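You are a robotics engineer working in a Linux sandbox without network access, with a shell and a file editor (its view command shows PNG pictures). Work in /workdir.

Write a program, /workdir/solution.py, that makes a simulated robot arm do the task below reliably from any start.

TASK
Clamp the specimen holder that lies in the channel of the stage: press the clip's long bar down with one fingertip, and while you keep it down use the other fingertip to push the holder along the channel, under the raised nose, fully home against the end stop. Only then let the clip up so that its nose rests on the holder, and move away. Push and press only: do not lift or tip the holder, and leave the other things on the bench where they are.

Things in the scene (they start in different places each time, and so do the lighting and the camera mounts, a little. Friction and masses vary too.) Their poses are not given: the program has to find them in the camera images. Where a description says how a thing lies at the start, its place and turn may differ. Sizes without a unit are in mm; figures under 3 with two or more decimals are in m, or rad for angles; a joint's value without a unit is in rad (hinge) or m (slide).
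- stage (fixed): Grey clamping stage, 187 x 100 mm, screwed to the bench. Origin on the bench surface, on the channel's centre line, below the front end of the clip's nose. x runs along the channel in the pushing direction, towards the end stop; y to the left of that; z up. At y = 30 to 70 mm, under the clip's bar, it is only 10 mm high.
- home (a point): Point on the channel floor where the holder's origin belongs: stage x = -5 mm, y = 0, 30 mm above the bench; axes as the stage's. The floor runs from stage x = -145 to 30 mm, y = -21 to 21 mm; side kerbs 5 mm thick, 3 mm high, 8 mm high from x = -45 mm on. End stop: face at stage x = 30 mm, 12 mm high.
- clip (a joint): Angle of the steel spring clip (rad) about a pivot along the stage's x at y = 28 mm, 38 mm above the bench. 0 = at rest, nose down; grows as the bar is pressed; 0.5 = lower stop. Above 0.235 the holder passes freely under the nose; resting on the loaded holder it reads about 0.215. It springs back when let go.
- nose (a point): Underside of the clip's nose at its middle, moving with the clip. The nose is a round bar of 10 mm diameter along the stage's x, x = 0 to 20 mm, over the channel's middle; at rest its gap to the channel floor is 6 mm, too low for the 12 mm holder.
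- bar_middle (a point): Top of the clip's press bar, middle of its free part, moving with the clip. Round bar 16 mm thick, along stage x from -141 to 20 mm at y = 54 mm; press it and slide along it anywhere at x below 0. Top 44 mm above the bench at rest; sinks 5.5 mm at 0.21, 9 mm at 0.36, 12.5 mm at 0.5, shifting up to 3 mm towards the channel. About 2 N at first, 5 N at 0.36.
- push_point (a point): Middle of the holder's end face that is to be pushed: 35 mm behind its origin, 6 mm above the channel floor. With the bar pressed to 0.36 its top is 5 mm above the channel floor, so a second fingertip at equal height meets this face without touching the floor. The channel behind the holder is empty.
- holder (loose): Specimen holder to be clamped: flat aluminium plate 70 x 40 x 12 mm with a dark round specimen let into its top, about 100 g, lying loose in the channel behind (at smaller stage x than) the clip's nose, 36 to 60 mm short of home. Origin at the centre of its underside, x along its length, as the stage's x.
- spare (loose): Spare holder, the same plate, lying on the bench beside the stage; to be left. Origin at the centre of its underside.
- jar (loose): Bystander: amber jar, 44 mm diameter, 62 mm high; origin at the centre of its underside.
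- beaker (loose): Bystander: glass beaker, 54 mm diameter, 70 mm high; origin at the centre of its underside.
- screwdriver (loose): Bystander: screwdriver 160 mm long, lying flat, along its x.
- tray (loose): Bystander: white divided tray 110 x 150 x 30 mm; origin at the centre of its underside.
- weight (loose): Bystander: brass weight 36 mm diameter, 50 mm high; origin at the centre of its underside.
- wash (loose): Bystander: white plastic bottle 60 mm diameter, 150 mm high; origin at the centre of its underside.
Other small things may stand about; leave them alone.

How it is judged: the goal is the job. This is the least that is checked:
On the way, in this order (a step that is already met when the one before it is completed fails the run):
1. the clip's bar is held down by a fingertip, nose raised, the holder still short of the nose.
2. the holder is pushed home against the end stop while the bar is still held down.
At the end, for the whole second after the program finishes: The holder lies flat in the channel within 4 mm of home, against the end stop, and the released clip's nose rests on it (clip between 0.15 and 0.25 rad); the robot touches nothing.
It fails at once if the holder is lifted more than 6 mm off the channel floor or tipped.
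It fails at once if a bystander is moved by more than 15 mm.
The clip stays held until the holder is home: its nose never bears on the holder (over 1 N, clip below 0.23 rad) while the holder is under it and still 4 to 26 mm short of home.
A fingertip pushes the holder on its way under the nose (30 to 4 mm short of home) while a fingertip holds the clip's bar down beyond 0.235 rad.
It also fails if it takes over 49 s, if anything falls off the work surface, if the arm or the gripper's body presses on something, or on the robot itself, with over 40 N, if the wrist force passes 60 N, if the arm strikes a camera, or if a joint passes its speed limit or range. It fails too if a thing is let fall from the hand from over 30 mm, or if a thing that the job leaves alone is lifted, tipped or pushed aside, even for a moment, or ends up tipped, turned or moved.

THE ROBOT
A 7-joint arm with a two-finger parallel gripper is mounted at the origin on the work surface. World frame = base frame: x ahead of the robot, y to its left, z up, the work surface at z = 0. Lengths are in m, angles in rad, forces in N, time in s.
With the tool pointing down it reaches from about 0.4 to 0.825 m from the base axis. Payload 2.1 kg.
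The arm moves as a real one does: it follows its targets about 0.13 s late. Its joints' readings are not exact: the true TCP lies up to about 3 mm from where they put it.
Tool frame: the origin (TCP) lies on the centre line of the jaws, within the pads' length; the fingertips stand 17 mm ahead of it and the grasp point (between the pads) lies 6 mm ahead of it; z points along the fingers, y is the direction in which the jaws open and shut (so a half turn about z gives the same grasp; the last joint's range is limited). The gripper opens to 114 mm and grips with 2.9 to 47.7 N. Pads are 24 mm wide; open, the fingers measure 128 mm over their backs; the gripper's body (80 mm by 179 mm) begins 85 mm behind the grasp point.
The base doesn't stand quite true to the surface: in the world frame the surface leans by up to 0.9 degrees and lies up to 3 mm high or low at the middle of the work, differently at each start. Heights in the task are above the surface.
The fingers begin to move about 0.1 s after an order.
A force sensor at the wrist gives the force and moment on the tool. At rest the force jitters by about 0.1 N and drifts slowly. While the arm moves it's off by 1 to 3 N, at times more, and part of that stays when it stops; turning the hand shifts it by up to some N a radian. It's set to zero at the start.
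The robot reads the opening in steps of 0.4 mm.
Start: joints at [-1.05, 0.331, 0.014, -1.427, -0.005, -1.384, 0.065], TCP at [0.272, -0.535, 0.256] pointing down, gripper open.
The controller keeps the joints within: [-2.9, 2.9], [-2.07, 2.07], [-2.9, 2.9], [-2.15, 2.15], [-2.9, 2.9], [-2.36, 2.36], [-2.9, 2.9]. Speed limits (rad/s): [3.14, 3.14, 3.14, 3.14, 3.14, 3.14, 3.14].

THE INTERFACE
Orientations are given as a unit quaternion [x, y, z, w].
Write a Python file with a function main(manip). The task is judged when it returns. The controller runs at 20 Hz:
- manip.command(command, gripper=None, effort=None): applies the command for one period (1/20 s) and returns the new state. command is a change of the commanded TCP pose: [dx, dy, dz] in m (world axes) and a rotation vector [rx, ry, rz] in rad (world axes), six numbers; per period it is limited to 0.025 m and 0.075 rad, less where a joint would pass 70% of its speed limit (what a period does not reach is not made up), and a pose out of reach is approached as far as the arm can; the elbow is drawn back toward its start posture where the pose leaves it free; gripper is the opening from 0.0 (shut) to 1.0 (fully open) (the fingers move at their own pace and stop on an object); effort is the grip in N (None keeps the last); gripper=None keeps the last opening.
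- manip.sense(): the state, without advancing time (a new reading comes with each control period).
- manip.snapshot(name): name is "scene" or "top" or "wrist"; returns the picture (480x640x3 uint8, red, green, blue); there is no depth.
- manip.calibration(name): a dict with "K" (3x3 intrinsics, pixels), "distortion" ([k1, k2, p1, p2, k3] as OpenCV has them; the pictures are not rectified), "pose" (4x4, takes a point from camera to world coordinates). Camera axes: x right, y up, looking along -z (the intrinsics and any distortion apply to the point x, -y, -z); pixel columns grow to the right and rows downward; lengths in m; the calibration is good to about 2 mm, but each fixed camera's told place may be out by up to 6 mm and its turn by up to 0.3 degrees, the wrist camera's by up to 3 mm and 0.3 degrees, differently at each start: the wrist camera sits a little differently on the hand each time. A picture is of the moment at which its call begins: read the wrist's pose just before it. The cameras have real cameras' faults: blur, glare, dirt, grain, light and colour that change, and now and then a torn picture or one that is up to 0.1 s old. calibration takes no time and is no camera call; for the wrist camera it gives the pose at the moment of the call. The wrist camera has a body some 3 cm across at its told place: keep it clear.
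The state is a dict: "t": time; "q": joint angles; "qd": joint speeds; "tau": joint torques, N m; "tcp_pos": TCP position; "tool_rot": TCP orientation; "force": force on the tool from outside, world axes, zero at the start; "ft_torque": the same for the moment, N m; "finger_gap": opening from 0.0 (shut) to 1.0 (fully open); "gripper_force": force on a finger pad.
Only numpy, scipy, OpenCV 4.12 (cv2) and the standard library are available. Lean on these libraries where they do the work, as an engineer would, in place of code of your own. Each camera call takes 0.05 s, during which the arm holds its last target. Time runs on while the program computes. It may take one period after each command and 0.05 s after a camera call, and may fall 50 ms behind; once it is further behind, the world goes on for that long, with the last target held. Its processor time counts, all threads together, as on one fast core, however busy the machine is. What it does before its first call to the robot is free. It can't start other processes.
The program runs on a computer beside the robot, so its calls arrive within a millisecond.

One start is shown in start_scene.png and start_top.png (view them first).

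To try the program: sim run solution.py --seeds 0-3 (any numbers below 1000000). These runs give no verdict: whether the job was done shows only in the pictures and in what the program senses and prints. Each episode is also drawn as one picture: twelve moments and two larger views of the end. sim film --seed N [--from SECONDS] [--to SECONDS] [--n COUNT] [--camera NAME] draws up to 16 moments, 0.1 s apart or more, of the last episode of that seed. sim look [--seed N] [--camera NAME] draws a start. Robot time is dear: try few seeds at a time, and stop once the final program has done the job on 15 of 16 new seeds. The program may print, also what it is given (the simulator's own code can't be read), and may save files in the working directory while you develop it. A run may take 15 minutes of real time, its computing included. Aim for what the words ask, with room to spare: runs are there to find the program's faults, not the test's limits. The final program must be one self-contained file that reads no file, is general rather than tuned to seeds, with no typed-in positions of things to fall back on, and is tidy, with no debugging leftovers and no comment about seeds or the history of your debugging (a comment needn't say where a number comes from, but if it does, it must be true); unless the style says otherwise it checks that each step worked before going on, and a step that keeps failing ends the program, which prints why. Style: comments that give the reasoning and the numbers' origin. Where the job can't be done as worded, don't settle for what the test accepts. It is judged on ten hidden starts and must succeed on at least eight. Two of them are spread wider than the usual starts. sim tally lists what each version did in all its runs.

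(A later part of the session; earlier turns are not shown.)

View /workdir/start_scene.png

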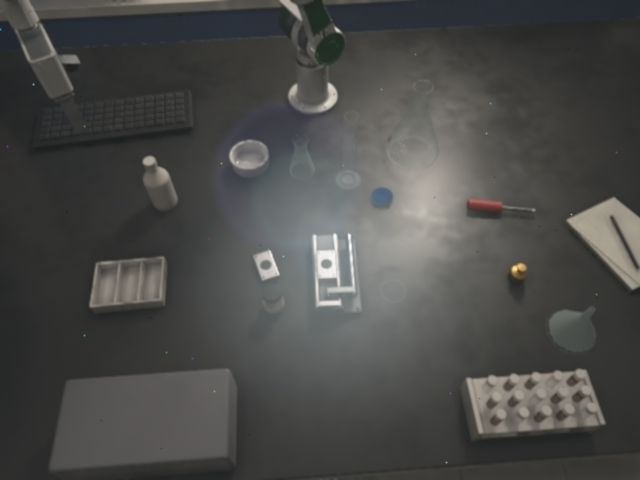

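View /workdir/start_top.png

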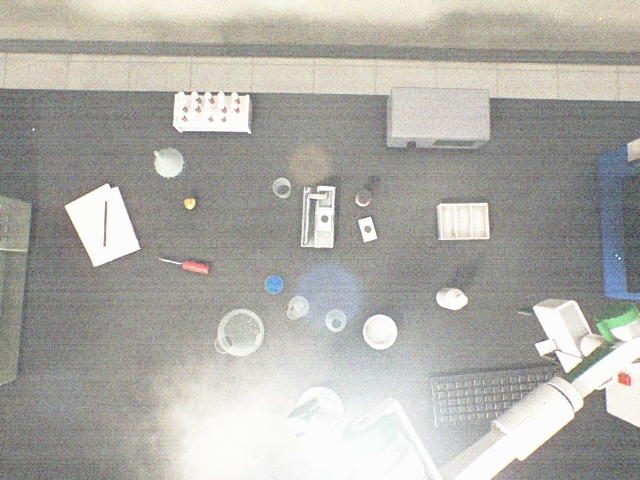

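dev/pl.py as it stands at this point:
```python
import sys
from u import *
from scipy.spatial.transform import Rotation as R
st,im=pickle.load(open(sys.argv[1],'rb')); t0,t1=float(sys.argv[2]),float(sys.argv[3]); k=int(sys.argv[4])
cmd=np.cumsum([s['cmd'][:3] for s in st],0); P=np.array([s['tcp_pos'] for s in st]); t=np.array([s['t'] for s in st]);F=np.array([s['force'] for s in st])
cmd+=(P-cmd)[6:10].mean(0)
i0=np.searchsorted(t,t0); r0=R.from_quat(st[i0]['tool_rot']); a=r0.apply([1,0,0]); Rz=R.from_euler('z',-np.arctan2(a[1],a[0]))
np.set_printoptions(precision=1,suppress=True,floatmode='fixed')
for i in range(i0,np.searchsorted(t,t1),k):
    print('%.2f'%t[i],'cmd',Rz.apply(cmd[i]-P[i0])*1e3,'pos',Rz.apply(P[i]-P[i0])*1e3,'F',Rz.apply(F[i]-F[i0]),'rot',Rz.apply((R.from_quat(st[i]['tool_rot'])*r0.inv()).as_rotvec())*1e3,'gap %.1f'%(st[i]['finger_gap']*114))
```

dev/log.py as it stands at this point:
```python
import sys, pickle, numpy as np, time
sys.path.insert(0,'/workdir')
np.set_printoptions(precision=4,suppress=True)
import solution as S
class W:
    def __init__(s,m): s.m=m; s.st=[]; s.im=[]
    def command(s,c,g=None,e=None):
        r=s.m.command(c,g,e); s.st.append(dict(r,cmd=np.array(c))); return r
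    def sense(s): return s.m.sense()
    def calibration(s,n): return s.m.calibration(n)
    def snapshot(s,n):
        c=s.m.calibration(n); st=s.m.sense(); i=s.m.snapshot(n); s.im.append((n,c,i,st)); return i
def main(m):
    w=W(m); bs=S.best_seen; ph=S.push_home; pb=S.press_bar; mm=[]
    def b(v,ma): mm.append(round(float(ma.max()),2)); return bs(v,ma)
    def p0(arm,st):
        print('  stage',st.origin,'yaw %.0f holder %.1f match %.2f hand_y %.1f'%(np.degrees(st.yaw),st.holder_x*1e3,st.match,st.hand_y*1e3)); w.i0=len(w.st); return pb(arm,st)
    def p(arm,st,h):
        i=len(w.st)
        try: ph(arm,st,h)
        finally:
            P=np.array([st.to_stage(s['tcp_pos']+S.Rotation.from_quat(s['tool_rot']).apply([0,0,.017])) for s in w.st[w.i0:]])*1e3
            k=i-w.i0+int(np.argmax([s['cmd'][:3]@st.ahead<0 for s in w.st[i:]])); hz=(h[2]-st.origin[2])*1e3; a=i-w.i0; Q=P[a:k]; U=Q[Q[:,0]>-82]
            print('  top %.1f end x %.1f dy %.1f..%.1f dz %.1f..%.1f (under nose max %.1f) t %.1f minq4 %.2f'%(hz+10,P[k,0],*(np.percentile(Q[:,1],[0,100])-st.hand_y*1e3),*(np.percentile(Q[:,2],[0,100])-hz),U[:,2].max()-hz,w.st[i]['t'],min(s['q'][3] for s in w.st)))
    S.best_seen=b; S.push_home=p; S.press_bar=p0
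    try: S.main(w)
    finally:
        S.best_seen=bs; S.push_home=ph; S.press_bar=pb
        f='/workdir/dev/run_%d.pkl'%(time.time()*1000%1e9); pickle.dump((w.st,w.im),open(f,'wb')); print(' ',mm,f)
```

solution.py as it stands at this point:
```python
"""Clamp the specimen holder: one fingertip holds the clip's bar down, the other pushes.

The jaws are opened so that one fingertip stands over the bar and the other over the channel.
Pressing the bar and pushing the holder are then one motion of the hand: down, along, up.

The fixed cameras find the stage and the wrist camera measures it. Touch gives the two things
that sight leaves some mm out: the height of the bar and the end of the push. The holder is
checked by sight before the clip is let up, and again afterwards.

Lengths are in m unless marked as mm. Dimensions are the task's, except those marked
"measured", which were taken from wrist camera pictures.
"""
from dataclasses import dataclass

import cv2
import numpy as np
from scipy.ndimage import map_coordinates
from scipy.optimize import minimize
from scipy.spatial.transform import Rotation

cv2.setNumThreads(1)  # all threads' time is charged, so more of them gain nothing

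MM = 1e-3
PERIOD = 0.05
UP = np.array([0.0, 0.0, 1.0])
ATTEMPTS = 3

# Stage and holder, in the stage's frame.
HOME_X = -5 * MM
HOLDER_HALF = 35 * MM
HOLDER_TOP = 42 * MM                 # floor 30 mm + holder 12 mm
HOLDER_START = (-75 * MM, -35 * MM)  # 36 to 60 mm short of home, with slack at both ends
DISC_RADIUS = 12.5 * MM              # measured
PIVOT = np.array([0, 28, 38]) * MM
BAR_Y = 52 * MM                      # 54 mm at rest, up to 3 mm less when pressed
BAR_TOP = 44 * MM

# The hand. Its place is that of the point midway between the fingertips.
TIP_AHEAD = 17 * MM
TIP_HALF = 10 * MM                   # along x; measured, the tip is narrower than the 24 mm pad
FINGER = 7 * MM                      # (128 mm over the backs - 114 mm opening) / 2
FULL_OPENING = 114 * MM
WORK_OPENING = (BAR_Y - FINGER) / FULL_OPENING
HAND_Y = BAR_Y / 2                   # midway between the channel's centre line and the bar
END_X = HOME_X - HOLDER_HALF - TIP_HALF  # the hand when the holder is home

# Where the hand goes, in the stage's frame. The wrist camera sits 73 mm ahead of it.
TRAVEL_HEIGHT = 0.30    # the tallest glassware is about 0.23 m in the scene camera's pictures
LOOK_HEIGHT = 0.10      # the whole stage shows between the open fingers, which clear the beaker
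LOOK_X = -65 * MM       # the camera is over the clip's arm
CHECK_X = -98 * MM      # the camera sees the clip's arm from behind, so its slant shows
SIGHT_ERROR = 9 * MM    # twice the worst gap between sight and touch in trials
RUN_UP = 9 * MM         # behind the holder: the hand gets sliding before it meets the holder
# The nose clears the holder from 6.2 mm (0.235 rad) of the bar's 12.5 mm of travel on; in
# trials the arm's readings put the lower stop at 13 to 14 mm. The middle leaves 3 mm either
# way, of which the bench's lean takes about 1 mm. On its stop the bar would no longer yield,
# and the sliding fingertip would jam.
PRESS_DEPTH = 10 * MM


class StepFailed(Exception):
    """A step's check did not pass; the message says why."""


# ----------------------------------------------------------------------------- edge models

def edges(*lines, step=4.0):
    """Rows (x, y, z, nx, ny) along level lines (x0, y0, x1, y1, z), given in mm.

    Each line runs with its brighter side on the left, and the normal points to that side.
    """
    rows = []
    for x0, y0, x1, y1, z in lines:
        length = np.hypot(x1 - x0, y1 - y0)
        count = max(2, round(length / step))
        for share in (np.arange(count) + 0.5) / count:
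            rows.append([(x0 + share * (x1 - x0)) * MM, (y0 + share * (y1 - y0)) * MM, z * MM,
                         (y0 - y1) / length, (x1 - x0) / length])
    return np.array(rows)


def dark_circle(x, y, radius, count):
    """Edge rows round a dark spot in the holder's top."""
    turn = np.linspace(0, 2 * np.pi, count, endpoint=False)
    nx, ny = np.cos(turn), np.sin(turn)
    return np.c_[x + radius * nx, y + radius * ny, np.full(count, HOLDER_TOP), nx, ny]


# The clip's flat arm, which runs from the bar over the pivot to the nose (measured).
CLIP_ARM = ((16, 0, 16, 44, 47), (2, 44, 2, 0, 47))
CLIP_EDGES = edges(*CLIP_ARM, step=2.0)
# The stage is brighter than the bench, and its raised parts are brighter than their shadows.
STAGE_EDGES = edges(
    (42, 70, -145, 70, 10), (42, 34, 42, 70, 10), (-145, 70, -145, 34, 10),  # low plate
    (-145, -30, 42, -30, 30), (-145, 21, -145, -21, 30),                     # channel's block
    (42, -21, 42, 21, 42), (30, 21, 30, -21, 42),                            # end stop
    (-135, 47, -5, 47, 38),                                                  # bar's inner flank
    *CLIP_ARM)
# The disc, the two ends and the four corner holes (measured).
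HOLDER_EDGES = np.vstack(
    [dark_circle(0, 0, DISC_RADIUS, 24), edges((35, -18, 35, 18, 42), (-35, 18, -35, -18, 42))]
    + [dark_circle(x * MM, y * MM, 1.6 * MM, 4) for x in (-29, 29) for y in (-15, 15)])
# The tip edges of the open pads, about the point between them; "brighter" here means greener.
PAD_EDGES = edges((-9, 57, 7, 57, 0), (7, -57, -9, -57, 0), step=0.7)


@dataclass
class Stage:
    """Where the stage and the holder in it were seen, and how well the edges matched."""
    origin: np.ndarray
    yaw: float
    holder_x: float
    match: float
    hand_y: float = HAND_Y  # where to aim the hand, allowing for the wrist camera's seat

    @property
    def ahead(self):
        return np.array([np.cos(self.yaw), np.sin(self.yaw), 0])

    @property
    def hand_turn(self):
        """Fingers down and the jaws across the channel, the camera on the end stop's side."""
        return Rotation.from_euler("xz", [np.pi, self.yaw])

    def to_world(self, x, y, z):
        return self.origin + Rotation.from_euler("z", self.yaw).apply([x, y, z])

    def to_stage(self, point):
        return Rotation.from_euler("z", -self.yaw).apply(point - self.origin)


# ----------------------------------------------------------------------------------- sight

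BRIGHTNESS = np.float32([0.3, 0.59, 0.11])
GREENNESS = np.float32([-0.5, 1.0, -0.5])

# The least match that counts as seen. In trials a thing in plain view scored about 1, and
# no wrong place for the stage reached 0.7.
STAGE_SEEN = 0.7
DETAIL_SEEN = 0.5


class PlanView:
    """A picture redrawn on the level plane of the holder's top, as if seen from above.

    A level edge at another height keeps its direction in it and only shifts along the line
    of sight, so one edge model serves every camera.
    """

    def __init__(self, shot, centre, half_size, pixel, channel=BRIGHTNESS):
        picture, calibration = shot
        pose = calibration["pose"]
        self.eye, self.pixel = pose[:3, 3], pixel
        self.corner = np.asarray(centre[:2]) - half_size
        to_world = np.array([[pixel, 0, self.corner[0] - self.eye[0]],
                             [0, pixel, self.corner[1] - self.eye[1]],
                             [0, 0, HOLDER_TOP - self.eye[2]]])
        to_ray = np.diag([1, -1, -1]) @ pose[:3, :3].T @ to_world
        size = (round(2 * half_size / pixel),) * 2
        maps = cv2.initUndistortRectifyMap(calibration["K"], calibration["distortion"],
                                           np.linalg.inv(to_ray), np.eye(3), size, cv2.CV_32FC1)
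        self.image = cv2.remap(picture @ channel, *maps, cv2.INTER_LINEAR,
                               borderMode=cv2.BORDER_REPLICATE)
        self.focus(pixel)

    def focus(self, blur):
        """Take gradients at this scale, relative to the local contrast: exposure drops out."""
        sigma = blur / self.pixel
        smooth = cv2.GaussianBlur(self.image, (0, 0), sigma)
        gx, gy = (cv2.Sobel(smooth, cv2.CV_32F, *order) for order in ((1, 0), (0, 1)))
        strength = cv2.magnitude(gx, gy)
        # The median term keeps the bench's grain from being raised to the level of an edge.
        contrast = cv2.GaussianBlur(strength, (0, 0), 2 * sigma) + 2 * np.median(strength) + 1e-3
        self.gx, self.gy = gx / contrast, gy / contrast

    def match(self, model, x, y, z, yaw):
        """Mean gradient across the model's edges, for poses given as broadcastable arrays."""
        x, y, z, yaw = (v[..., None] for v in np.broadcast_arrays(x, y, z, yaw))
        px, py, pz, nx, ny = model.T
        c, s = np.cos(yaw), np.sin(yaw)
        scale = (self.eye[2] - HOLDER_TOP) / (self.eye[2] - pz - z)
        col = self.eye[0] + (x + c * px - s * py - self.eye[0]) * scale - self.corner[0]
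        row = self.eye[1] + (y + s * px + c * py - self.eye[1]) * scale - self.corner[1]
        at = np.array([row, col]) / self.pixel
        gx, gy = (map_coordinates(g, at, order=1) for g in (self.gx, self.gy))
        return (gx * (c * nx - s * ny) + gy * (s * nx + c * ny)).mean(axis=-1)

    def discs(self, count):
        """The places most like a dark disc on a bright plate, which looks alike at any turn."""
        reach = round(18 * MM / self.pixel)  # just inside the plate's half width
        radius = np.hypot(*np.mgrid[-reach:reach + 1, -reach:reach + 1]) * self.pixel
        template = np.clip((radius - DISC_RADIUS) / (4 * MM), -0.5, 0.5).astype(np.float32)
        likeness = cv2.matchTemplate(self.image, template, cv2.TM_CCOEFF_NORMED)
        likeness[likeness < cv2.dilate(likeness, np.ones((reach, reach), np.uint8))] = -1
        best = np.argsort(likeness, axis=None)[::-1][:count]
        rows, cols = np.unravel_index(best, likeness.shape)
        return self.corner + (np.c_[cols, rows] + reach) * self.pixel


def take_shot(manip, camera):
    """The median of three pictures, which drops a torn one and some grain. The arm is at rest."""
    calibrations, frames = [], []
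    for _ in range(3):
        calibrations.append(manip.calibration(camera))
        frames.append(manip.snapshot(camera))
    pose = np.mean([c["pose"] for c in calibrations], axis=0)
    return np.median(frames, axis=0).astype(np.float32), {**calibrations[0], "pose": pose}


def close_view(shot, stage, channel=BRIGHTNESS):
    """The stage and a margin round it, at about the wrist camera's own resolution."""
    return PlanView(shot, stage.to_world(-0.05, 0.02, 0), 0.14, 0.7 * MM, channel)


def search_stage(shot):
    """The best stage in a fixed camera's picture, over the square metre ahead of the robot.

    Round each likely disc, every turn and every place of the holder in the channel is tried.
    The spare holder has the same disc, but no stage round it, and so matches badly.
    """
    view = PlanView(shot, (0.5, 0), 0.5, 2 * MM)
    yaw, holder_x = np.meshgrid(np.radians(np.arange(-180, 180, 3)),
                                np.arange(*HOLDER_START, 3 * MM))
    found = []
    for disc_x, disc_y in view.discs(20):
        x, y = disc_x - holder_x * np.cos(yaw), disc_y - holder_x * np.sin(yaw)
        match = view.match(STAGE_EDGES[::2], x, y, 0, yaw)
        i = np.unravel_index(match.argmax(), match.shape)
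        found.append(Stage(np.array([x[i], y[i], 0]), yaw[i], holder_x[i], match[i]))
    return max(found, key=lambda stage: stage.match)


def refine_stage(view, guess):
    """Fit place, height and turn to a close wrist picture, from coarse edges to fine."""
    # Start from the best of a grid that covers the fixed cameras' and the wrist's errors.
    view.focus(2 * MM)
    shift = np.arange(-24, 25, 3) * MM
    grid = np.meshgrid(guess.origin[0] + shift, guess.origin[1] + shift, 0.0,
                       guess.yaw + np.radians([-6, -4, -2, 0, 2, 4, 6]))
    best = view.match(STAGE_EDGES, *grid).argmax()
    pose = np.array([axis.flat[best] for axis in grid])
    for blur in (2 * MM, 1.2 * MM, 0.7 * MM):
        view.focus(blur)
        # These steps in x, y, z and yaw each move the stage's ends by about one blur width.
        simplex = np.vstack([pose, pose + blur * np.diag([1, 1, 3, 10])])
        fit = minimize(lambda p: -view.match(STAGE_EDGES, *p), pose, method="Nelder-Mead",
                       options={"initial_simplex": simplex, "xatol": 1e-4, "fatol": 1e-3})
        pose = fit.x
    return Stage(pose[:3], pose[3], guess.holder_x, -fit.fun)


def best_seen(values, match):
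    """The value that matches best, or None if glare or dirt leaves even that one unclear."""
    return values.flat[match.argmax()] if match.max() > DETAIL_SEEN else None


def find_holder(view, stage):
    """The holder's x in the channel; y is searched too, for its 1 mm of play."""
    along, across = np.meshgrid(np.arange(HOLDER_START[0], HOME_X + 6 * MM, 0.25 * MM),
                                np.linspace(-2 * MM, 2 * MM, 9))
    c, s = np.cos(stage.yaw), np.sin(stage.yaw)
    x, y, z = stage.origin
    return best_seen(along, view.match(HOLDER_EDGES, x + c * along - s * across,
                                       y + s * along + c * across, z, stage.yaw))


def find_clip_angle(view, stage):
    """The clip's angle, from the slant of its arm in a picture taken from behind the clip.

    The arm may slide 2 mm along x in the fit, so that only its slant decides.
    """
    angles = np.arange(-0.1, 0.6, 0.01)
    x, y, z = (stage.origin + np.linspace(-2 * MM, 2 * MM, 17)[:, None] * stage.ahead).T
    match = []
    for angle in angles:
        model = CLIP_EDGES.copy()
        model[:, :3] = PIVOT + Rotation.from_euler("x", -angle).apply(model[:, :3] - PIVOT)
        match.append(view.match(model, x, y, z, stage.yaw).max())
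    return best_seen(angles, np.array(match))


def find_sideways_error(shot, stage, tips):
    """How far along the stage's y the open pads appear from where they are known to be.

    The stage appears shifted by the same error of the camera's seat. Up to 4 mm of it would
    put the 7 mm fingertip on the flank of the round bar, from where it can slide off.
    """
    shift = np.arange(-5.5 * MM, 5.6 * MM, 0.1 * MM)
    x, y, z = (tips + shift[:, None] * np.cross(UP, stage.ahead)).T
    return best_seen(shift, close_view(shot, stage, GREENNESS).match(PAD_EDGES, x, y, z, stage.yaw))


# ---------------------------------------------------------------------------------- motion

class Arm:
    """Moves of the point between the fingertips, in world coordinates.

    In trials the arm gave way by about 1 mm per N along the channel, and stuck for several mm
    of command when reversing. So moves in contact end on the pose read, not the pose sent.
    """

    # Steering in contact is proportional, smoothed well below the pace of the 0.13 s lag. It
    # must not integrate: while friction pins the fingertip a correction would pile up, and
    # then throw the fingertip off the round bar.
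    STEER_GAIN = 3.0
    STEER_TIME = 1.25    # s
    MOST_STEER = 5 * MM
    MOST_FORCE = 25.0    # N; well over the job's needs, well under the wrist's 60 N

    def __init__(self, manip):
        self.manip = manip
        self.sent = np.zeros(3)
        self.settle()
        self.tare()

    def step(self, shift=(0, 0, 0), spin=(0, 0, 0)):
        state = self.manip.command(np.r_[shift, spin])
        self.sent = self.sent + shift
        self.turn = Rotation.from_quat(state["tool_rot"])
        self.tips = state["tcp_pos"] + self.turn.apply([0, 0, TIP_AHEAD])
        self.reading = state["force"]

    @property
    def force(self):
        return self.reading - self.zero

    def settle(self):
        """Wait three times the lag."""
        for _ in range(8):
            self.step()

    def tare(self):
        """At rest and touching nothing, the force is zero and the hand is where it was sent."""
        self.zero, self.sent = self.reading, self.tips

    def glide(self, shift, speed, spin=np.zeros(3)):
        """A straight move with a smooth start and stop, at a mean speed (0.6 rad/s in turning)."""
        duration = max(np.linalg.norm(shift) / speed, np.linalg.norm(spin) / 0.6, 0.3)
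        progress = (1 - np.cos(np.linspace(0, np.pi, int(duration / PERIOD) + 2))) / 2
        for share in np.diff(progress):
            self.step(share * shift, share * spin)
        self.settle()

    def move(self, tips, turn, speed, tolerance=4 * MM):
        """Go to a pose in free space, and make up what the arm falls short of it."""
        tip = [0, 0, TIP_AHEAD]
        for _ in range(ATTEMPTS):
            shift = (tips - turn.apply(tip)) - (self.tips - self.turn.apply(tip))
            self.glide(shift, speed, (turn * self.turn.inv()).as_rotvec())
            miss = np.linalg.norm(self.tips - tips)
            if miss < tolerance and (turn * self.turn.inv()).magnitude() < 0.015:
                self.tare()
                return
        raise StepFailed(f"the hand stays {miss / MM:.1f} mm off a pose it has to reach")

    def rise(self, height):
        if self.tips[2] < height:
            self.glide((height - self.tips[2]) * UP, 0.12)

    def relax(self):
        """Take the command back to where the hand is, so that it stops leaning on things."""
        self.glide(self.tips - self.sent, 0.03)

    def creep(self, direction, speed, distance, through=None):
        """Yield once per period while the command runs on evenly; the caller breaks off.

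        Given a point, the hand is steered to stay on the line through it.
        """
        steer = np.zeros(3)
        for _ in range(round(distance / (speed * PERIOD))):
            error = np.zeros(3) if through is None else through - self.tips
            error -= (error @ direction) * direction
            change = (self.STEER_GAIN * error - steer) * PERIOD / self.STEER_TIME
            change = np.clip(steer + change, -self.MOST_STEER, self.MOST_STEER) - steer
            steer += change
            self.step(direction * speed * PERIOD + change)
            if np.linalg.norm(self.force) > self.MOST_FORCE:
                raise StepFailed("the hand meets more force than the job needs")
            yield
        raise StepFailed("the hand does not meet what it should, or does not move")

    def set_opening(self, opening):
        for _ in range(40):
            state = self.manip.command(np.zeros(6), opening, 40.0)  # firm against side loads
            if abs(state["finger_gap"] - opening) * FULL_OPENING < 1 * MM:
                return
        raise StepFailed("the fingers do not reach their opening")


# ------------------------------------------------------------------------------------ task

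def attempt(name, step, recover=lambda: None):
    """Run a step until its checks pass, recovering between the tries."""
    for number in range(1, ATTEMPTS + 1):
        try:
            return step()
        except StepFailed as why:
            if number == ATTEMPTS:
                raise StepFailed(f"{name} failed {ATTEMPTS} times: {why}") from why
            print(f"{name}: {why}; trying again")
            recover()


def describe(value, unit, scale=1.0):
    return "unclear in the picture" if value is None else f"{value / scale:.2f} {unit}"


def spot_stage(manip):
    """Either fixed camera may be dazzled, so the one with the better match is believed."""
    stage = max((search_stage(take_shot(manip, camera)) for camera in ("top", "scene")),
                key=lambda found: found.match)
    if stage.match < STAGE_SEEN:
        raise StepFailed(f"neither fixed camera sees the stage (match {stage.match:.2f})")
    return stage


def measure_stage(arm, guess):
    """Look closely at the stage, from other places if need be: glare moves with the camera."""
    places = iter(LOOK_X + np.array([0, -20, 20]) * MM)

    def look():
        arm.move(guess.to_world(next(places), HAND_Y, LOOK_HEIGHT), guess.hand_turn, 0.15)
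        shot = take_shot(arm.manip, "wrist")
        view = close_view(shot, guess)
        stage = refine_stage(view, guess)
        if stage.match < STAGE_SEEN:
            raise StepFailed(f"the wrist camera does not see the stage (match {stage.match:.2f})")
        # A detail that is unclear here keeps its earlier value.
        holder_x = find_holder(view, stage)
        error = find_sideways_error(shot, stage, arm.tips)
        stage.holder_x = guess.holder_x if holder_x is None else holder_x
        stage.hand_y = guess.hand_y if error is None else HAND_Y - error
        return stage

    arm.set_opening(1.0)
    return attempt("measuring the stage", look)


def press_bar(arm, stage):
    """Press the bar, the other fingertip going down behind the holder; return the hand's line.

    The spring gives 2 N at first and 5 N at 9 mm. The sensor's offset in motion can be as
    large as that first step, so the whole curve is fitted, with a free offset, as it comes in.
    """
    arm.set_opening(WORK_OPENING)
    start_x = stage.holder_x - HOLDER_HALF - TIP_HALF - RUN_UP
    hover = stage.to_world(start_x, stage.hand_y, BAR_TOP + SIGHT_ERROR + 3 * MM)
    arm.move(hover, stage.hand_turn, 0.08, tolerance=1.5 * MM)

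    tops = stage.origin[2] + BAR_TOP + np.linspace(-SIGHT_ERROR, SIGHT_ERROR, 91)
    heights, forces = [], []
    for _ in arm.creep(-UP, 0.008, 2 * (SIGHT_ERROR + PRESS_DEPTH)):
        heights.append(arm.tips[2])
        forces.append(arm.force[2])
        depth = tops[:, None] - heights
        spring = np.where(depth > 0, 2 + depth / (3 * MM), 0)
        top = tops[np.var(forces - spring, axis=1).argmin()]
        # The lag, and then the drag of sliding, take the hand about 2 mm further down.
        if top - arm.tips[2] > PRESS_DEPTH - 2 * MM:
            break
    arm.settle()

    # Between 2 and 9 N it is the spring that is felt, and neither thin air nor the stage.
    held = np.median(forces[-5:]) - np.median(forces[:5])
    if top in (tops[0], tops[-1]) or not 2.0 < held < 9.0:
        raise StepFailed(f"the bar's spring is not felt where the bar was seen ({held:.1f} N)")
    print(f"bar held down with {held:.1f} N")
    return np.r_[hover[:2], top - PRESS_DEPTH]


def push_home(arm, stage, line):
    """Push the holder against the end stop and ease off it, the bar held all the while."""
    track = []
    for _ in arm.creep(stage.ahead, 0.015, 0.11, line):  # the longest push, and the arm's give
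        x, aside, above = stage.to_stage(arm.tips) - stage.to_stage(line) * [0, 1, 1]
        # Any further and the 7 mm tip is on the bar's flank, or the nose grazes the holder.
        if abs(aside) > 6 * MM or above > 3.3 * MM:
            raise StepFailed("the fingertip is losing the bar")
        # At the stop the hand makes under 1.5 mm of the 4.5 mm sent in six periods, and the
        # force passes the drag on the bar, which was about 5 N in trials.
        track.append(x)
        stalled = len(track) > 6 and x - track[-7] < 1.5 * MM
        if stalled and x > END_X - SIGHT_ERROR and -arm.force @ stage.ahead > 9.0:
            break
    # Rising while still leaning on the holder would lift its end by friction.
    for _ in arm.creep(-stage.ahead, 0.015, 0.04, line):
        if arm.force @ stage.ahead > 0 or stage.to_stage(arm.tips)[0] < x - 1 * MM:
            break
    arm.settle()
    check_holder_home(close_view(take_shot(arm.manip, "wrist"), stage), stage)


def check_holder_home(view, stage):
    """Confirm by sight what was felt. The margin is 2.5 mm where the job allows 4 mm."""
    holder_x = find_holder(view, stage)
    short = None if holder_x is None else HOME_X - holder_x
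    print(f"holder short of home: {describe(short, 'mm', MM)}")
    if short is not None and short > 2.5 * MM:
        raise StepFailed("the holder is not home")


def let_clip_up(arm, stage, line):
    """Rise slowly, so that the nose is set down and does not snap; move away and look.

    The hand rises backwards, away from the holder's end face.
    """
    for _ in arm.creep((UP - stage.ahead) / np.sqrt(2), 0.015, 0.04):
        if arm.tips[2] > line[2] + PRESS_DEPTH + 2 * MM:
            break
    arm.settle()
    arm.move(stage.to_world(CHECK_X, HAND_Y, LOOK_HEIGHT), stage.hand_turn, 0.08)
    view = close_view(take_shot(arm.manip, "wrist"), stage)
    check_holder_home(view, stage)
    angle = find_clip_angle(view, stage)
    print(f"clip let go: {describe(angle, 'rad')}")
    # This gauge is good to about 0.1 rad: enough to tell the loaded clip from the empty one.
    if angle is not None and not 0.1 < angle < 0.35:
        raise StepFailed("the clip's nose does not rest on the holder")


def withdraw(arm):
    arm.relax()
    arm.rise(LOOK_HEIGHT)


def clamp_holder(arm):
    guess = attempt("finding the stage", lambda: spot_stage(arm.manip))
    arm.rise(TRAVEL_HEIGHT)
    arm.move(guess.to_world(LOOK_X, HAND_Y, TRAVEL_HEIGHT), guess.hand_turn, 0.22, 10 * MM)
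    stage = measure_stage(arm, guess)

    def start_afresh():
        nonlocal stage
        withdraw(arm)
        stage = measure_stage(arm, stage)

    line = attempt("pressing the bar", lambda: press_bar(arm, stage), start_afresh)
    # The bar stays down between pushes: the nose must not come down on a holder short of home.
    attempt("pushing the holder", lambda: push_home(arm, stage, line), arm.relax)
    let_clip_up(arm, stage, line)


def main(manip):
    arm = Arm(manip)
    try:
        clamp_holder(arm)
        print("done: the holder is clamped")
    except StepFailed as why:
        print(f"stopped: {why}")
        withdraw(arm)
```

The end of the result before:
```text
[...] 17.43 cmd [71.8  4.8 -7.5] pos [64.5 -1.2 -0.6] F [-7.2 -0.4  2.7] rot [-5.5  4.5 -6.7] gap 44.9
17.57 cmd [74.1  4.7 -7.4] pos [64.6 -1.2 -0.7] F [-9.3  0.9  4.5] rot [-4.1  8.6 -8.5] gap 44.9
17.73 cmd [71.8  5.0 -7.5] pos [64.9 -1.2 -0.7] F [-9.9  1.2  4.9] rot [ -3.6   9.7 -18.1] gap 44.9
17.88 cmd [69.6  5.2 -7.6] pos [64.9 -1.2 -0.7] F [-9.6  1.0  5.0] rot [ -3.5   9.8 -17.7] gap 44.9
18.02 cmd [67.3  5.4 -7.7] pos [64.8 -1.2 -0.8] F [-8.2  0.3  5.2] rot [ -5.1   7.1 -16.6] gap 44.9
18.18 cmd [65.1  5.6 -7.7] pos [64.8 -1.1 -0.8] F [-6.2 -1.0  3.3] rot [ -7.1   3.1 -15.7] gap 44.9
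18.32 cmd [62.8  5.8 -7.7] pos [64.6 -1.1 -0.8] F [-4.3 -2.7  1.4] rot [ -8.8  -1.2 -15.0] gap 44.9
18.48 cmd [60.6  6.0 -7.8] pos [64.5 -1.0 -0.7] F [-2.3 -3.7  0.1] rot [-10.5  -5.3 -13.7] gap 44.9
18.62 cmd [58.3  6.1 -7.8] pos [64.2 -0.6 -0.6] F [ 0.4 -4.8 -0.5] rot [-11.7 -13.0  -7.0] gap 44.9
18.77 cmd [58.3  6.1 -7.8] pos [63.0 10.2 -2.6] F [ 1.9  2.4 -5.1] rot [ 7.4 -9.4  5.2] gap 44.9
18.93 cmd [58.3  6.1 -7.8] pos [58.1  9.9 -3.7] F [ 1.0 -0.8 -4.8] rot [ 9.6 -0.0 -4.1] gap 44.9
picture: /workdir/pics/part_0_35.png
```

```bash
cd /workdir; python3 - <<'E'
s=open('solution.py').read()
def rep(a,b):
    global s
    assert s.count(a)==1,a
    s=s.replace(a,b)
def between(a,b,new):
    global s
    i=s.index(a); j=s.index(b,i); s=s[:i]+new+s[j:]
between('    # Steering in contact','    MOST_FORCE','''    # Steering in contact is proportional and smoothed, per world axis. Sideways it is mild and
    # quick: while friction pins the fingertip a stronger correction would pile up, and then
    # throw it off the round bar. Nothing pins the height, which takes more gain, more slowly.
    STEER_GAIN = np.array([1.0, 1.0, 3.0])
    STEER_TIME = np.array([0.2, 0.2, 1.25])  # s
    MOST_STEER = 5 * MM
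''')
rep("    MOST_FORCE = 25.0    # N;","    MOST_FORCE = 25.0  # N;")
rep('''    @property
    def hand_turn''','''    @property
    def left(self):
        return np.cross(UP, self.ahead)

    @property
    def hand_turn''')
rep("np.cross(UP, stage.ahead)).T","stage.left).T")
rep('against the end stop and ease off it, the bar','against the end stop, the bar')
between('    # Rising while still leaning','    check_holder_home(','''    # The sideways steering offsets a pull that reverses with the hand, so it is taken back.
    arm.glide(((line - arm.sent) @ stage.left) * stage.left, 0.02)
''')
between('def let_clip_up','    for _ in arm.creep((UP','''def let_clip_up(arm, stage, line):
    """Rise slowly, so that the nose is set down and does not snap; move away and look.

    Rising while leaning on the holder would lift its end by friction. So the hand first eases
    off, and then rises backwards, away from the holder's end face.
    """
    at_stop = arm.tips
    for _ in arm.creep(-stage.ahead, 0.015, 0.04):
        # The lag takes off the last 2 N or so.
        if -arm.force @ stage.ahead < 1.5 or (at_stop - arm.tips) @ stage.ahead > 1 * MM:
            break
''')
rep('''        x, aside, above = stage.to_stage(arm.tips) - stage.to_stage(line) * [0, 1, 1]
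''','''        x = stage.to_stage(arm.tips)[0]
        aside, above = (arm.tips - line) @ stage.left, arm.tips[2] - line[2]
''')
open('solution.py','w').write(s)
s=open('dev/log.py').read()
s=s.replace("k=i-w.i0+int(np.argmax([s['cmd'][:3]@st.ahead<0 for s in w.st[i:]]));","k=len(P)-1;")
s=s.replace("    S.best_seen=b;","""    lc=S.let_clip_up
    def l(arm,st,h):
        i=len(w.st); z=arm.zero
        try: lc(arm,st,h)
        finally:
            P=np.array([st.to_stage(s['tcp_pos']+S.Rotation.from_quat(s['tool_rot']).apply([0,0,.017]))-st.to_stage(h) for s in w.st[i:]])*1e3
            F=np.array([s['force']-z for s in w.st[i:]]); k=np.argmax(P[:,2]>4.5); j=np.argmax(P[:,2]>1.5)
            print('  release dy %.1f..%.1f mindz %.1f Fx at lift %.1f dx %.1f, peakF %.1f'%(P[:k,1].min(),P[:k,1].max(),P[:k,2].min(),F[j]@st.ahead,P[j,0]-P[0,0],np.linalg.norm(F,axis=1).max()))
    S.let_clip_up=l; S.best_seen=b;""").replace("S.best_seen=bs;","S.let_clip_up=lc; S.best_seen=bs;")
open('dev/log.py','w').write(s)
E
for s in 35 44 1; do sim run dev/log.py --seeds $s; done; cd dev;  python3 pl.py $(ls -t run_*|sed -n 2p) 12.6 22 2
```

```text
seed 35: ran (22.39 s, 0.54 s of it while the program computed)
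  peaks (forces smoothed over 0.04 s; joint_speed as a share of its limit): {'wrist_N': 15.4, 'joint_speed': 0.21}
  printed:
      stage [ 0.5219 -0.1132 -0.0052] yaw 18 holder -61.7 match 1.10 hand_y 26.0
    bar held down with 3.7 N
    holder short of home: -0.25 mm
      top 48.6 end x -48.5 dy -2.8..1.1 dz -1.2..1.6 (under nose max 0.4) t 11.5 minq4 -2.11
    holder short of home: -0.50 mm
    clip let go: 0.22 rad
      release dy 0.2..2.2 mindz -0.2 Fx at lift 0.2 dx -0.6, peakF 14.7
    done: the holder is clamped
      [1.3, 0.64, 0.92, 0.96, 1.38] /workdir/dev/run_222898257.pkl
seed 35 drawn, picture: /workdir/pics/film_16_35.png
1 run
seed 44: ran (23.47 s, 0.47 s of it while the program computed)
  peaks (forces smoothed over 0.04 s; joint_speed as a share of its limit): {'wrist_N': 14.62, 'joint_speed': 0.16}
  printed:
      stage [ 0.6034 -0.1552 -0.0007] yaw 19 holder -60.7 match 1.10 hand_y 24.5
    bar held down with 4.6 N
    holder short of home: -0.25 mm
      top 43.6 end x -49.9 dy -2.6..0.3 dz -0.7..1.3 (under nose max 0.4) t 12.8 minq4 -1.89
    holder short of home: -0.25 mm
    clip let go: 0.25 rad
      release dy 0.0..6.6 mindz 0.0 Fx at lift 1.2 dx -0.9, peakF 15.2
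    done: the holder is clamped
      [1.4, 0.99, 1.08, 1.13, 1.57] /workdir/dev/run_222921749.pkl
seed 44 drawn, picture: /workdir/pics/film_17_44.png
1 run
seed 1: ran (23.27 s, 0.53 s of it while the program computed)
  peaks (forces smoothed over 0.04 s; joint_speed as a share of its limit): {'wrist_N': 16.47, 'joint_speed': 0.2}
  printed:
      stage [ 0.6184  0.0265 -0.0038] yaw 19 holder -56.5 match 1.13 hand_y 23.8
    bar held down with 4.6 N
    holder short of home: -0.25 mm
      top 46.6 end x -49.1 dy -1.1..0.8 dz -1.5..1.2 (under nose max 1.2) t 12.9 minq4 -1.92
    holder short of home: -0.25 mm
    clip let go: 0.26 rad
      release dy 0.2..3.0 mindz -0.0 Fx at lift 3.3 dx -0.8, peakF 16.2
    done: the holder is clamped
      [1.35, 0.9, 0.93, 0.95, 1.38] /workdir/dev/run_222944905.pkl
seed 1 drawn, picture: /workdir/pics/film_18_1.png
1 run
12.62 cmd [ 2.1  1.5 -6.1] pos [0.0 0.0 0.0] F [0.0 0.0 0.0] rot [0.0 0.0 0.0] gap 44.9
12.72 cmd [ 2.1  1.5 -6.1] pos [-0.0  0.0 -0.1] F [ 0.0 -0.3 -0.2] rot [-0.0 -0.1 -0.3] gap 44.9
12.82 cmd [ 2.8  1.5 -6.2] pos [-0.0 -0.0 -0.1] F [ 0.0 -0.2 -0.3] rot [ 0.0 -0.1 -1.3] gap 44.9
12.93 cmd [ 4.3  1.4 -6.4] pos [-0.0 -0.0 -0.6] F [ 0.1 -0.6  0.4] rot [-0.0  0.6 -2.1] gap 44.9
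13.03 cmd [ 5.8  1.4 -6.4] pos [-0.0 -0.2 -1.3] F [ 0.1 -0.3  0.6] rot [ 1.2  1.7 -2.7] gap 44.9
13.12 cmd [ 7.3  1.4 -6.3] pos [ 0.1 -0.3 -1.6] F [-1.6  0.5  0.2] rot [ 2.6  4.1 -2.1] gap 44.9
13.22 cmd [ 8.8  1.5 -6.1] pos [ 0.2 -0.3 -1.7] F [-3.8  0.7  0.1] rot [ 3.0  7.3 -2.4] gap 44.9
13.32 cmd [10.3  1.5 -6.0] pos [ 0.5 -0.6 -1.7] F [-4.5  1.9  0.0] rot [ 3.8  8.3 -6.1] gap 44.9
13.43 cmd [11.8  1.7 -5.8] pos [ 2.6 -1.0 -1.3] F [-5.0  1.4  0.0] rot [ 2.4  7.3 -5.7] gap 44.9
13.53 cmd [13.3  2.0 -5.8] pos [ 4.9 -1.7 -0.7] F [-5.1  0.7 -0.1] rot [ 0.7  5.2 -7.2] gap 44.9
13.62 cmd [14.8  2.5 -5.9] pos [ 7.3 -2.3 -0.0] F [-4.0  0.3 -0.5] rot [-1.5  3.4 -7.5] gap 44.9
13.72 cmd [16.3  3.0 -6.2] pos [ 9.2 -2.8  0.2] F [-5.1 -0.1  0.1] rot [-5.6  4.7 -2.1] gap 44.9
13.82 cmd [17.8  3.5 -6.5] pos [11.4 -2.6  0.3] F [-4.6 -1.2  0.6] rot [-6.1  3.0 -3.2] gap 44.9
13.93 cmd [19.3  3.6 -6.8] pos [13.7 -2.0  0.3] F [-5.0 -2.6  1.3] rot [-5.6  1.0 -4.0] gap 44.9
14.03 cmd [20.8  3.4 -7.0] pos [15.9 -1.3 -0.0] F [-4.7 -1.8  0.1] rot [-4.8  0.0 -3.9] gap 44.9
14.12 cmd [22.3  3.0 -7.1] pos [17.7 -0.8 -0.3] F [-4.1 -2.0  0.2] rot [-3.8 -0.3 -4.7] gap 44.9
14.22 cmd [23.8  2.5 -7.2] pos [19.0 -0.6 -0.7] F [-4.9 -1.5  0.5] rot [-2.8  0.7 -3.4] gap 44.9
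14.32 cmd [25.3  2.2 -7.2] pos [20.4 -0.5 -0.9] F [-4.5 -0.5  0.7] rot [-2.0  1.2 -3.1] gap 44.9
14.43 cmd [26.8  2.0 -7.1] pos [21.9 -0.4 -1.1] F [-4.8 -0.6  0.4] rot [-1.3  1.5 -2.8] gap 44.9
14.53 cmd [28.3  1.8 -7.0] pos [23.6 -0.3 -1.1] F [-4.7 -0.3  0.5] rot [-0.8  1.2 -3.0] gap 44.9
14.62 cmd [29.8  1.6 -6.9] pos [25.5 -0.2 -1.0] F [-4.5  0.2  0.1] rot [-0.4  0.6 -2.8] gap 44.9
14.72 cmd [31.3  1.5 -6.8] pos [27.3 -0.1 -1.0] F [-4.2 -0.2  0.1] rot [-0.1  0.2 -2.8] gap 44.9
14.82 cmd [32.8  1.4 -6.8] pos [28.9 -0.1 -0.9] F [-5.0  0.0 -0.3] rot [ 0.2  0.1 -2.6] gap 44.9
14.93 cmd [34.3  1.3 -6.7] pos [30.5 -0.1 -0.9] F [-4.6 -0.0 -0.7] rot [ 0.4 -0.0 -2.7] gap 44.9
15.03 cmd [35.8  1.2 -6.7] pos [32.0 -0.1 -0.8] F [-4.3  0.2 -0.3] rot [ 0.5 -0.1 -2.8] gap 44.9
15.12 cmd [37.3  1.2 -6.7] pos [33.6 -0.2 -0.8] F [-4.5  0.2 -0.5] rot [ 0.6 -0.3 -3.0] gap 44.9
15.22 cmd [38.8  1.2 -6.7] pos [35.1 -0.2 -0.8] F [-5.1  0.2  0.1] rot [ 0.6 -0.5 -3.2] gap 44.9
15.32 cmd [40.3  1.3 -6.7] pos [36.5 -0.3 -0.7] F [-4.4  0.3 -0.4] rot [ 0.5 -0.4 -3.2] gap 44.9
15.43 cmd [41.8  1.3 -6.7] pos [38.0 -0.4 -0.7] F [-4.4  0.5 -0.4] rot [ 0.3 -0.4 -3.1] gap 44.9
15.53 cmd [43.3  1.4 -6.7] pos [39.5 -0.5 -0.7] F [-4.2  0.5 -0.5] rot [-0.0 -0.4 -3.1] gap 44.9
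15.62 cmd [44.8  1.5 -6.8] pos [41.0 -0.6 -0.6] F [-4.8  0.3 -0.1] rot [-0.3 -0.5 -3.2] gap 44.9
15.72 cmd [46.3  1.6 -6.8] pos [42.4 -0.6 -0.6] F [-4.6  0.6 -0.3] rot [-0.5 -0.5 -3.3] gap 44.9
15.82 cmd [47.8  1.6 -6.8] pos [43.9 -0.7 -0.6] F [-5.5 -0.1  0.1] rot [-0.6 -0.5 -3.3] gap 44.9
15.93 cmd [49.3  1.7 -6.8] pos [45.4 -0.6 -0.6] F [-4.7 -0.4  0.1] rot [-0.7 -0.6 -3.4] gap 44.9
16.02 cmd [50.8  1.7 -6.9] pos [46.9 -0.6 -0.7] F [-4.9 -0.5 -0.2] rot [-0.7 -0.6 -3.4] gap 44.9
16.12 cmd [52.3  1.6 -6.9] pos [48.5 -0.5 -0.7] F [-5.1 -0.6 -0.1] rot [-0.6 -0.6 -3.3] gap 44.9
16.23 cmd [53.8  1.6 -6.9] pos [50.0 -0.4 -0.7] F [-4.6 -0.5  0.2] rot [-0.5 -0.6 -3.3] gap 44.9
16.32 cmd [55.3  1.5 -6.9] pos [51.5 -0.4 -0.7] F [-4.6 -0.3  0.5] rot [-0.3 -0.5 -3.2] gap 44.9
16.43 cmd [56.8  1.4 -6.9] pos [53.0 -0.3 -0.8] F [-4.7 -0.0  0.4] rot [-0.1 -0.5 -3.0] gap 44.9
16.52 cmd [58.3  1.4 -6.9] pos [54.4 -0.3 -0.8] F [-5.1  0.2 -0.1] rot [ 0.0 -0.2 -3.0] gap 44.9
16.62 cmd [59.8  1.3 -6.8] pos [55.9 -0.3 -0.9] F [-4.6  0.2 -0.1] rot [ 0.1 -0.2 -3.0] gap 44.9
16.73 cmd [61.3  1.3 -6.8] pos [57.5 -0.3 -0.9] F [-4.6  0.1  0.0] rot [ 0.2 -0.2 -3.0] gap 44.9
16.82 cmd [62.8  1.3 -6.8] pos [59.0 -0.4 -0.8] F [-4.6  0.3 -0.1] rot [ 0.1 -0.3 -2.9] gap 44.9
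16.93 cmd [64.3  1.3 -6.8] pos [60.5 -0.4 -0.8] F [-4.3 -0.1 -0.0] rot [ 0.1 -0.3 -2.9] gap 44.9
17.02 cmd [65.8  1.3 -6.7] pos [62.0 -0.4 -0.8] F [-4.9  0.0 -0.3] rot [ 0.1 -0.2 -2.9] gap 44.9
17.12 cmd [67.3  1.3 -6.7] pos [63.5 -0.4 -0.8] F [-4.6  0.5  0.0] rot [ 0.1 -0.3 -2.9] gap 44.9
17.23 cmd [68.8  1.3 -6.7] pos [64.3 -0.4 -0.8] F [-5.9  1.0  0.4] rot [ 0.4  1.3 -3.4] gap 44.9
17.32 cmd [70.3  1.3 -6.7] pos [64.4 -0.5 -0.8] F [-7.1  0.8  1.9] rot [ 1.2  3.9 -4.8] gap 44.9
17.43 cmd [71.8  1.3 -6.7] pos [64.5 -0.4 -0.8] F [-8.7  1.5  3.4] rot [ 2.1  6.6 -6.3] gap 44.9
17.52 cmd [72.6  1.4 -6.7] pos [64.7 -0.5 -0.8] F [-10.3   2.4   5.0] rot [  2.9   9.1 -10.0] gap 44.9
17.62 cmd [72.6  1.7 -6.7] pos [64.9 -0.4 -0.8] F [-10.4   2.4   5.0] rot [  3.2  10.0 -16.8] gap 44.9
17.73 cmd [72.6  2.1 -6.7] pos [64.9 -0.4 -0.8] F [-10.8   2.2   4.6] rot [  2.8  10.3 -16.9] gap 44.9
17.82 cmd [72.6  2.2 -6.7] pos [64.9 -0.4 -0.8] F [-11.0   1.9   4.3] rot [  2.5  10.5 -17.0] gap 44.9
17.93 cmd [72.6  2.2 -6.7] pos [64.9 -0.4 -0.8] F [-10.9   1.9   4.3] rot [  2.5  10.5 -17.0] gap 44.9
18.02 cmd [72.6  2.2 -6.7] pos [64.9 -0.4 -0.8] F [-10.8   1.8   4.3] rot [  2.4  10.5 -17.1] gap 44.9
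18.12 cmd [72.6  2.2 -6.7] pos [64.9 -0.4 -0.8] F [-10.9   1.8   4.4] rot [  2.5  10.6 -17.0] gap 44.9
18.38 cmd [71.8  2.2 -6.7] pos [64.9 -0.4 -0.8] F [-10.9   1.7   4.4] rot [  2.4  10.5 -17.0] gap 44.9
18.48 cmd [70.3  2.2 -6.7] pos [64.9 -0.4 -0.8] F [-11.1   1.7   4.4] rot [  2.4  10.5 -16.9] gap 44.9
18.57 cmd [68.8  2.2 -6.7] pos [64.9 -0.4 -0.8] F [-11.1   1.8   4.6] rot [  2.4  10.5 -16.4] gap 44.9
18.68 cmd [67.3  2.2 -6.7] pos [64.9 -0.4 -0.9] F [-9.8  1.4  5.0] rot [  1.8   9.1 -15.7] gap 44.9
18.77 cmd [65.8  2.2 -6.7] pos [64.8 -0.4 -0.9] F [-8.3  0.9  4.0] rot [  0.7   6.5 -15.1] gap 44.9
18.88 cmd [64.3  2.2 -6.7] pos [64.8 -0.4 -0.9] F [-6.9 -0.1  2.5] rot [ -0.4   3.9 -14.6] gap 44.9
18.98 cmd [62.8  2.2 -6.7] pos [64.7 -0.3 -0.9] F [-5.6 -0.6  1.1] rot [ -1.4   1.2 -14.0] gap 44.9
19.07 cmd [61.3  2.2 -6.7] pos [64.6 -0.3 -0.9] F [-4.1 -1.3 -0.2] rot [ -2.3  -1.6 -13.6] gap 44.9
19.18 cmd [59.8  2.2 -6.7] pos [64.5 -0.3 -0.8] F [-2.0 -2.1 -0.7] rot [ -3.0  -5.2 -10.5] gap 44.9
19.27 cmd [58.5  2.2 -6.2] pos [64.1 -0.1 -0.3] F [ 0.1 -2.1 -1.3] rot [-3.8 -9.7 -4.8] gap 44.9
19.38 cmd [57.5  2.2 -5.1] pos [64.0  0.2  0.2] F [ 0.8 -3.4 -1.3] rot [ -6.0 -12.4   0.1] gap 44.9
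19.48 cmd [56.4  2.2 -4.1] pos [62.8  3.0  1.2] F [ 0.4 -2.5 -1.0] rot [  0.4 -12.3   0.9] gap 44.9
19.57 cmd [55.4  2.2 -3.0] pos [60.9  4.9  1.8] F [ 1.8 -1.2 -2.1] rot [  3.5 -10.2   0.2] gap 44.9
19.68 cmd [54.3  2.2 -1.9] pos [55.1  5.8  1.3] F [ 0.5  0.9 -3.6] rot [7.3 0.8 1.7] gap 44.9
19.77 cmd [53.2  2.2 -0.9] pos [53.1  3.6  2.7] F [-0.2  0.4 -5.2] rot [3.9 1.0 2.9] gap 44.9
19.88 cmd [52.2  2.2  0.2] pos [51.3  0.6  4.2] F [ 0.4 -0.6 -4.3] rot [ 1.0 -1.0 -0.5] gap 44.9
19.98 cmd [51.1  2.2  1.2] pos [49.2 -0.8  5.6] F [-0.4 -1.6 -4.6] rot [ 0.0 -0.4 -3.8] gap 44.9
20.07 cmd [50.1  2.2  2.3] pos [48.6 -0.4  6.8] F [ 0.3 -0.7 -4.7] rot [ 0.1 -0.6 -4.0] gap 44.9
20.18 cmd [49.0  2.2  3.4] pos [47.7 -0.2  8.1] F [ 0.2 -1.0 -5.0] rot [-0.1 -0.6 -3.7] gap 44.9
20.27 cmd [47.9  2.2  4.4] pos [46.8 -0.0  9.2] F [-0.1 -0.7 -5.1] rot [-0.2 -0.6 -3.4] gap 44.9
20.38 cmd [46.9  2.2  5.5] pos [45.9  0.2 10.3] F [ 0.2 -0.9 -5.3] rot [-0.3 -0.4 -3.0] gap 44.9
20.48 cmd [45.8  2.2  6.5] pos [44.9  0.3 11.4] F [ 0.1 -0.9 -5.2] rot [-0.4 -0.4 -2.6] gap 44.9
20.57 cmd [45.8  2.2  6.5] pos [44.0  0.3 12.3] F [ 0.1 -0.8 -4.9] rot [-0.6 -0.3 -2.6] gap 44.9
20.68 cmd [45.8  2.2  6.5] pos [43.7  0.2 12.6] F [ 0.0 -1.0 -4.7] rot [-0.6 -0.3 -2.6] gap 44.9
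20.77 cmd [45.8  2.2  6.5] pos [43.7  0.3 12.6] F [ 0.1 -1.2 -4.8] rot [-0.4 -0.3 -2.8] gap 44.9
20.88 cmd [45.8  2.2  6.5] pos [43.7  0.4 12.6] F [ 0.1 -1.1 -4.7] rot [-0.3 -0.3 -2.8] gap 44.9
20.98 cmd [44.6  2.3  8.8] pos [43.6  0.4 12.7] F [-0.2 -1.6 -5.2] rot [-0.1 -0.2 -2.8] gap 44.9
21.07 cmd [41.3  2.4 15.3] pos [42.3  0.7 14.8] F [-0.2 -1.4 -5.1] rot [ 0.3  0.2 -2.6] gap 44.9
21.18 cmd [36.5  2.5 24.8] pos [39.3  0.7 20.7] F [-0.2 -1.1 -4.5] rot [ 0.2  0.2 -2.8] gap 44.9
21.27 cmd [30.9  2.7 35.7] pos [34.8  0.6 29.8] F [-0.5 -1.4 -4.4] rot [-0.1 -0.2 -3.0] gap 44.9
21.38 cmd [25.5  2.9 46.2] pos [29.6  0.6 40.5] F [ 0.1 -0.9 -4.5] rot [-0.4 -0.6 -3.3] gap 44.9
21.48 cmd [21.3  3.0 54.3] pos [24.4  0.6 50.9] F [-0.1 -1.5 -3.8] rot [-0.7 -1.0 -3.6] gap 44.9
21.57 cmd [19.1  3.1 58.8] pos [20.1  0.7 59.1] F [-0.5 -0.3 -4.9] rot [-0.8 -1.1 -3.7] gap 44.9
21.68 cmd [18.8  3.1 59.4] pos [17.6  0.9 63.9] F [ 0.2  0.0 -4.2] rot [-0.6 -1.0 -3.7] gap 44.9
21.77 cmd [18.8  3.1 59.4] pos [16.8  1.1 65.2] F [ 0.4 -0.4 -4.6] rot [-0.1 -0.7 -3.4] gap 44.9
21.88 cmd [18.8  3.1 59.4] pos [16.6  1.2 65.2] F [ 0.2 -0.8 -4.9] rot [ 0.2 -0.2 -3.3] gap 44.9
21.98 cmd [18.8  3.1 59.4] pos [16.5  1.2 65.2] F [ 0.1 -0.7 -4.9] rot [ 0.3 -0.1 -3.3] gap 44.9
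```

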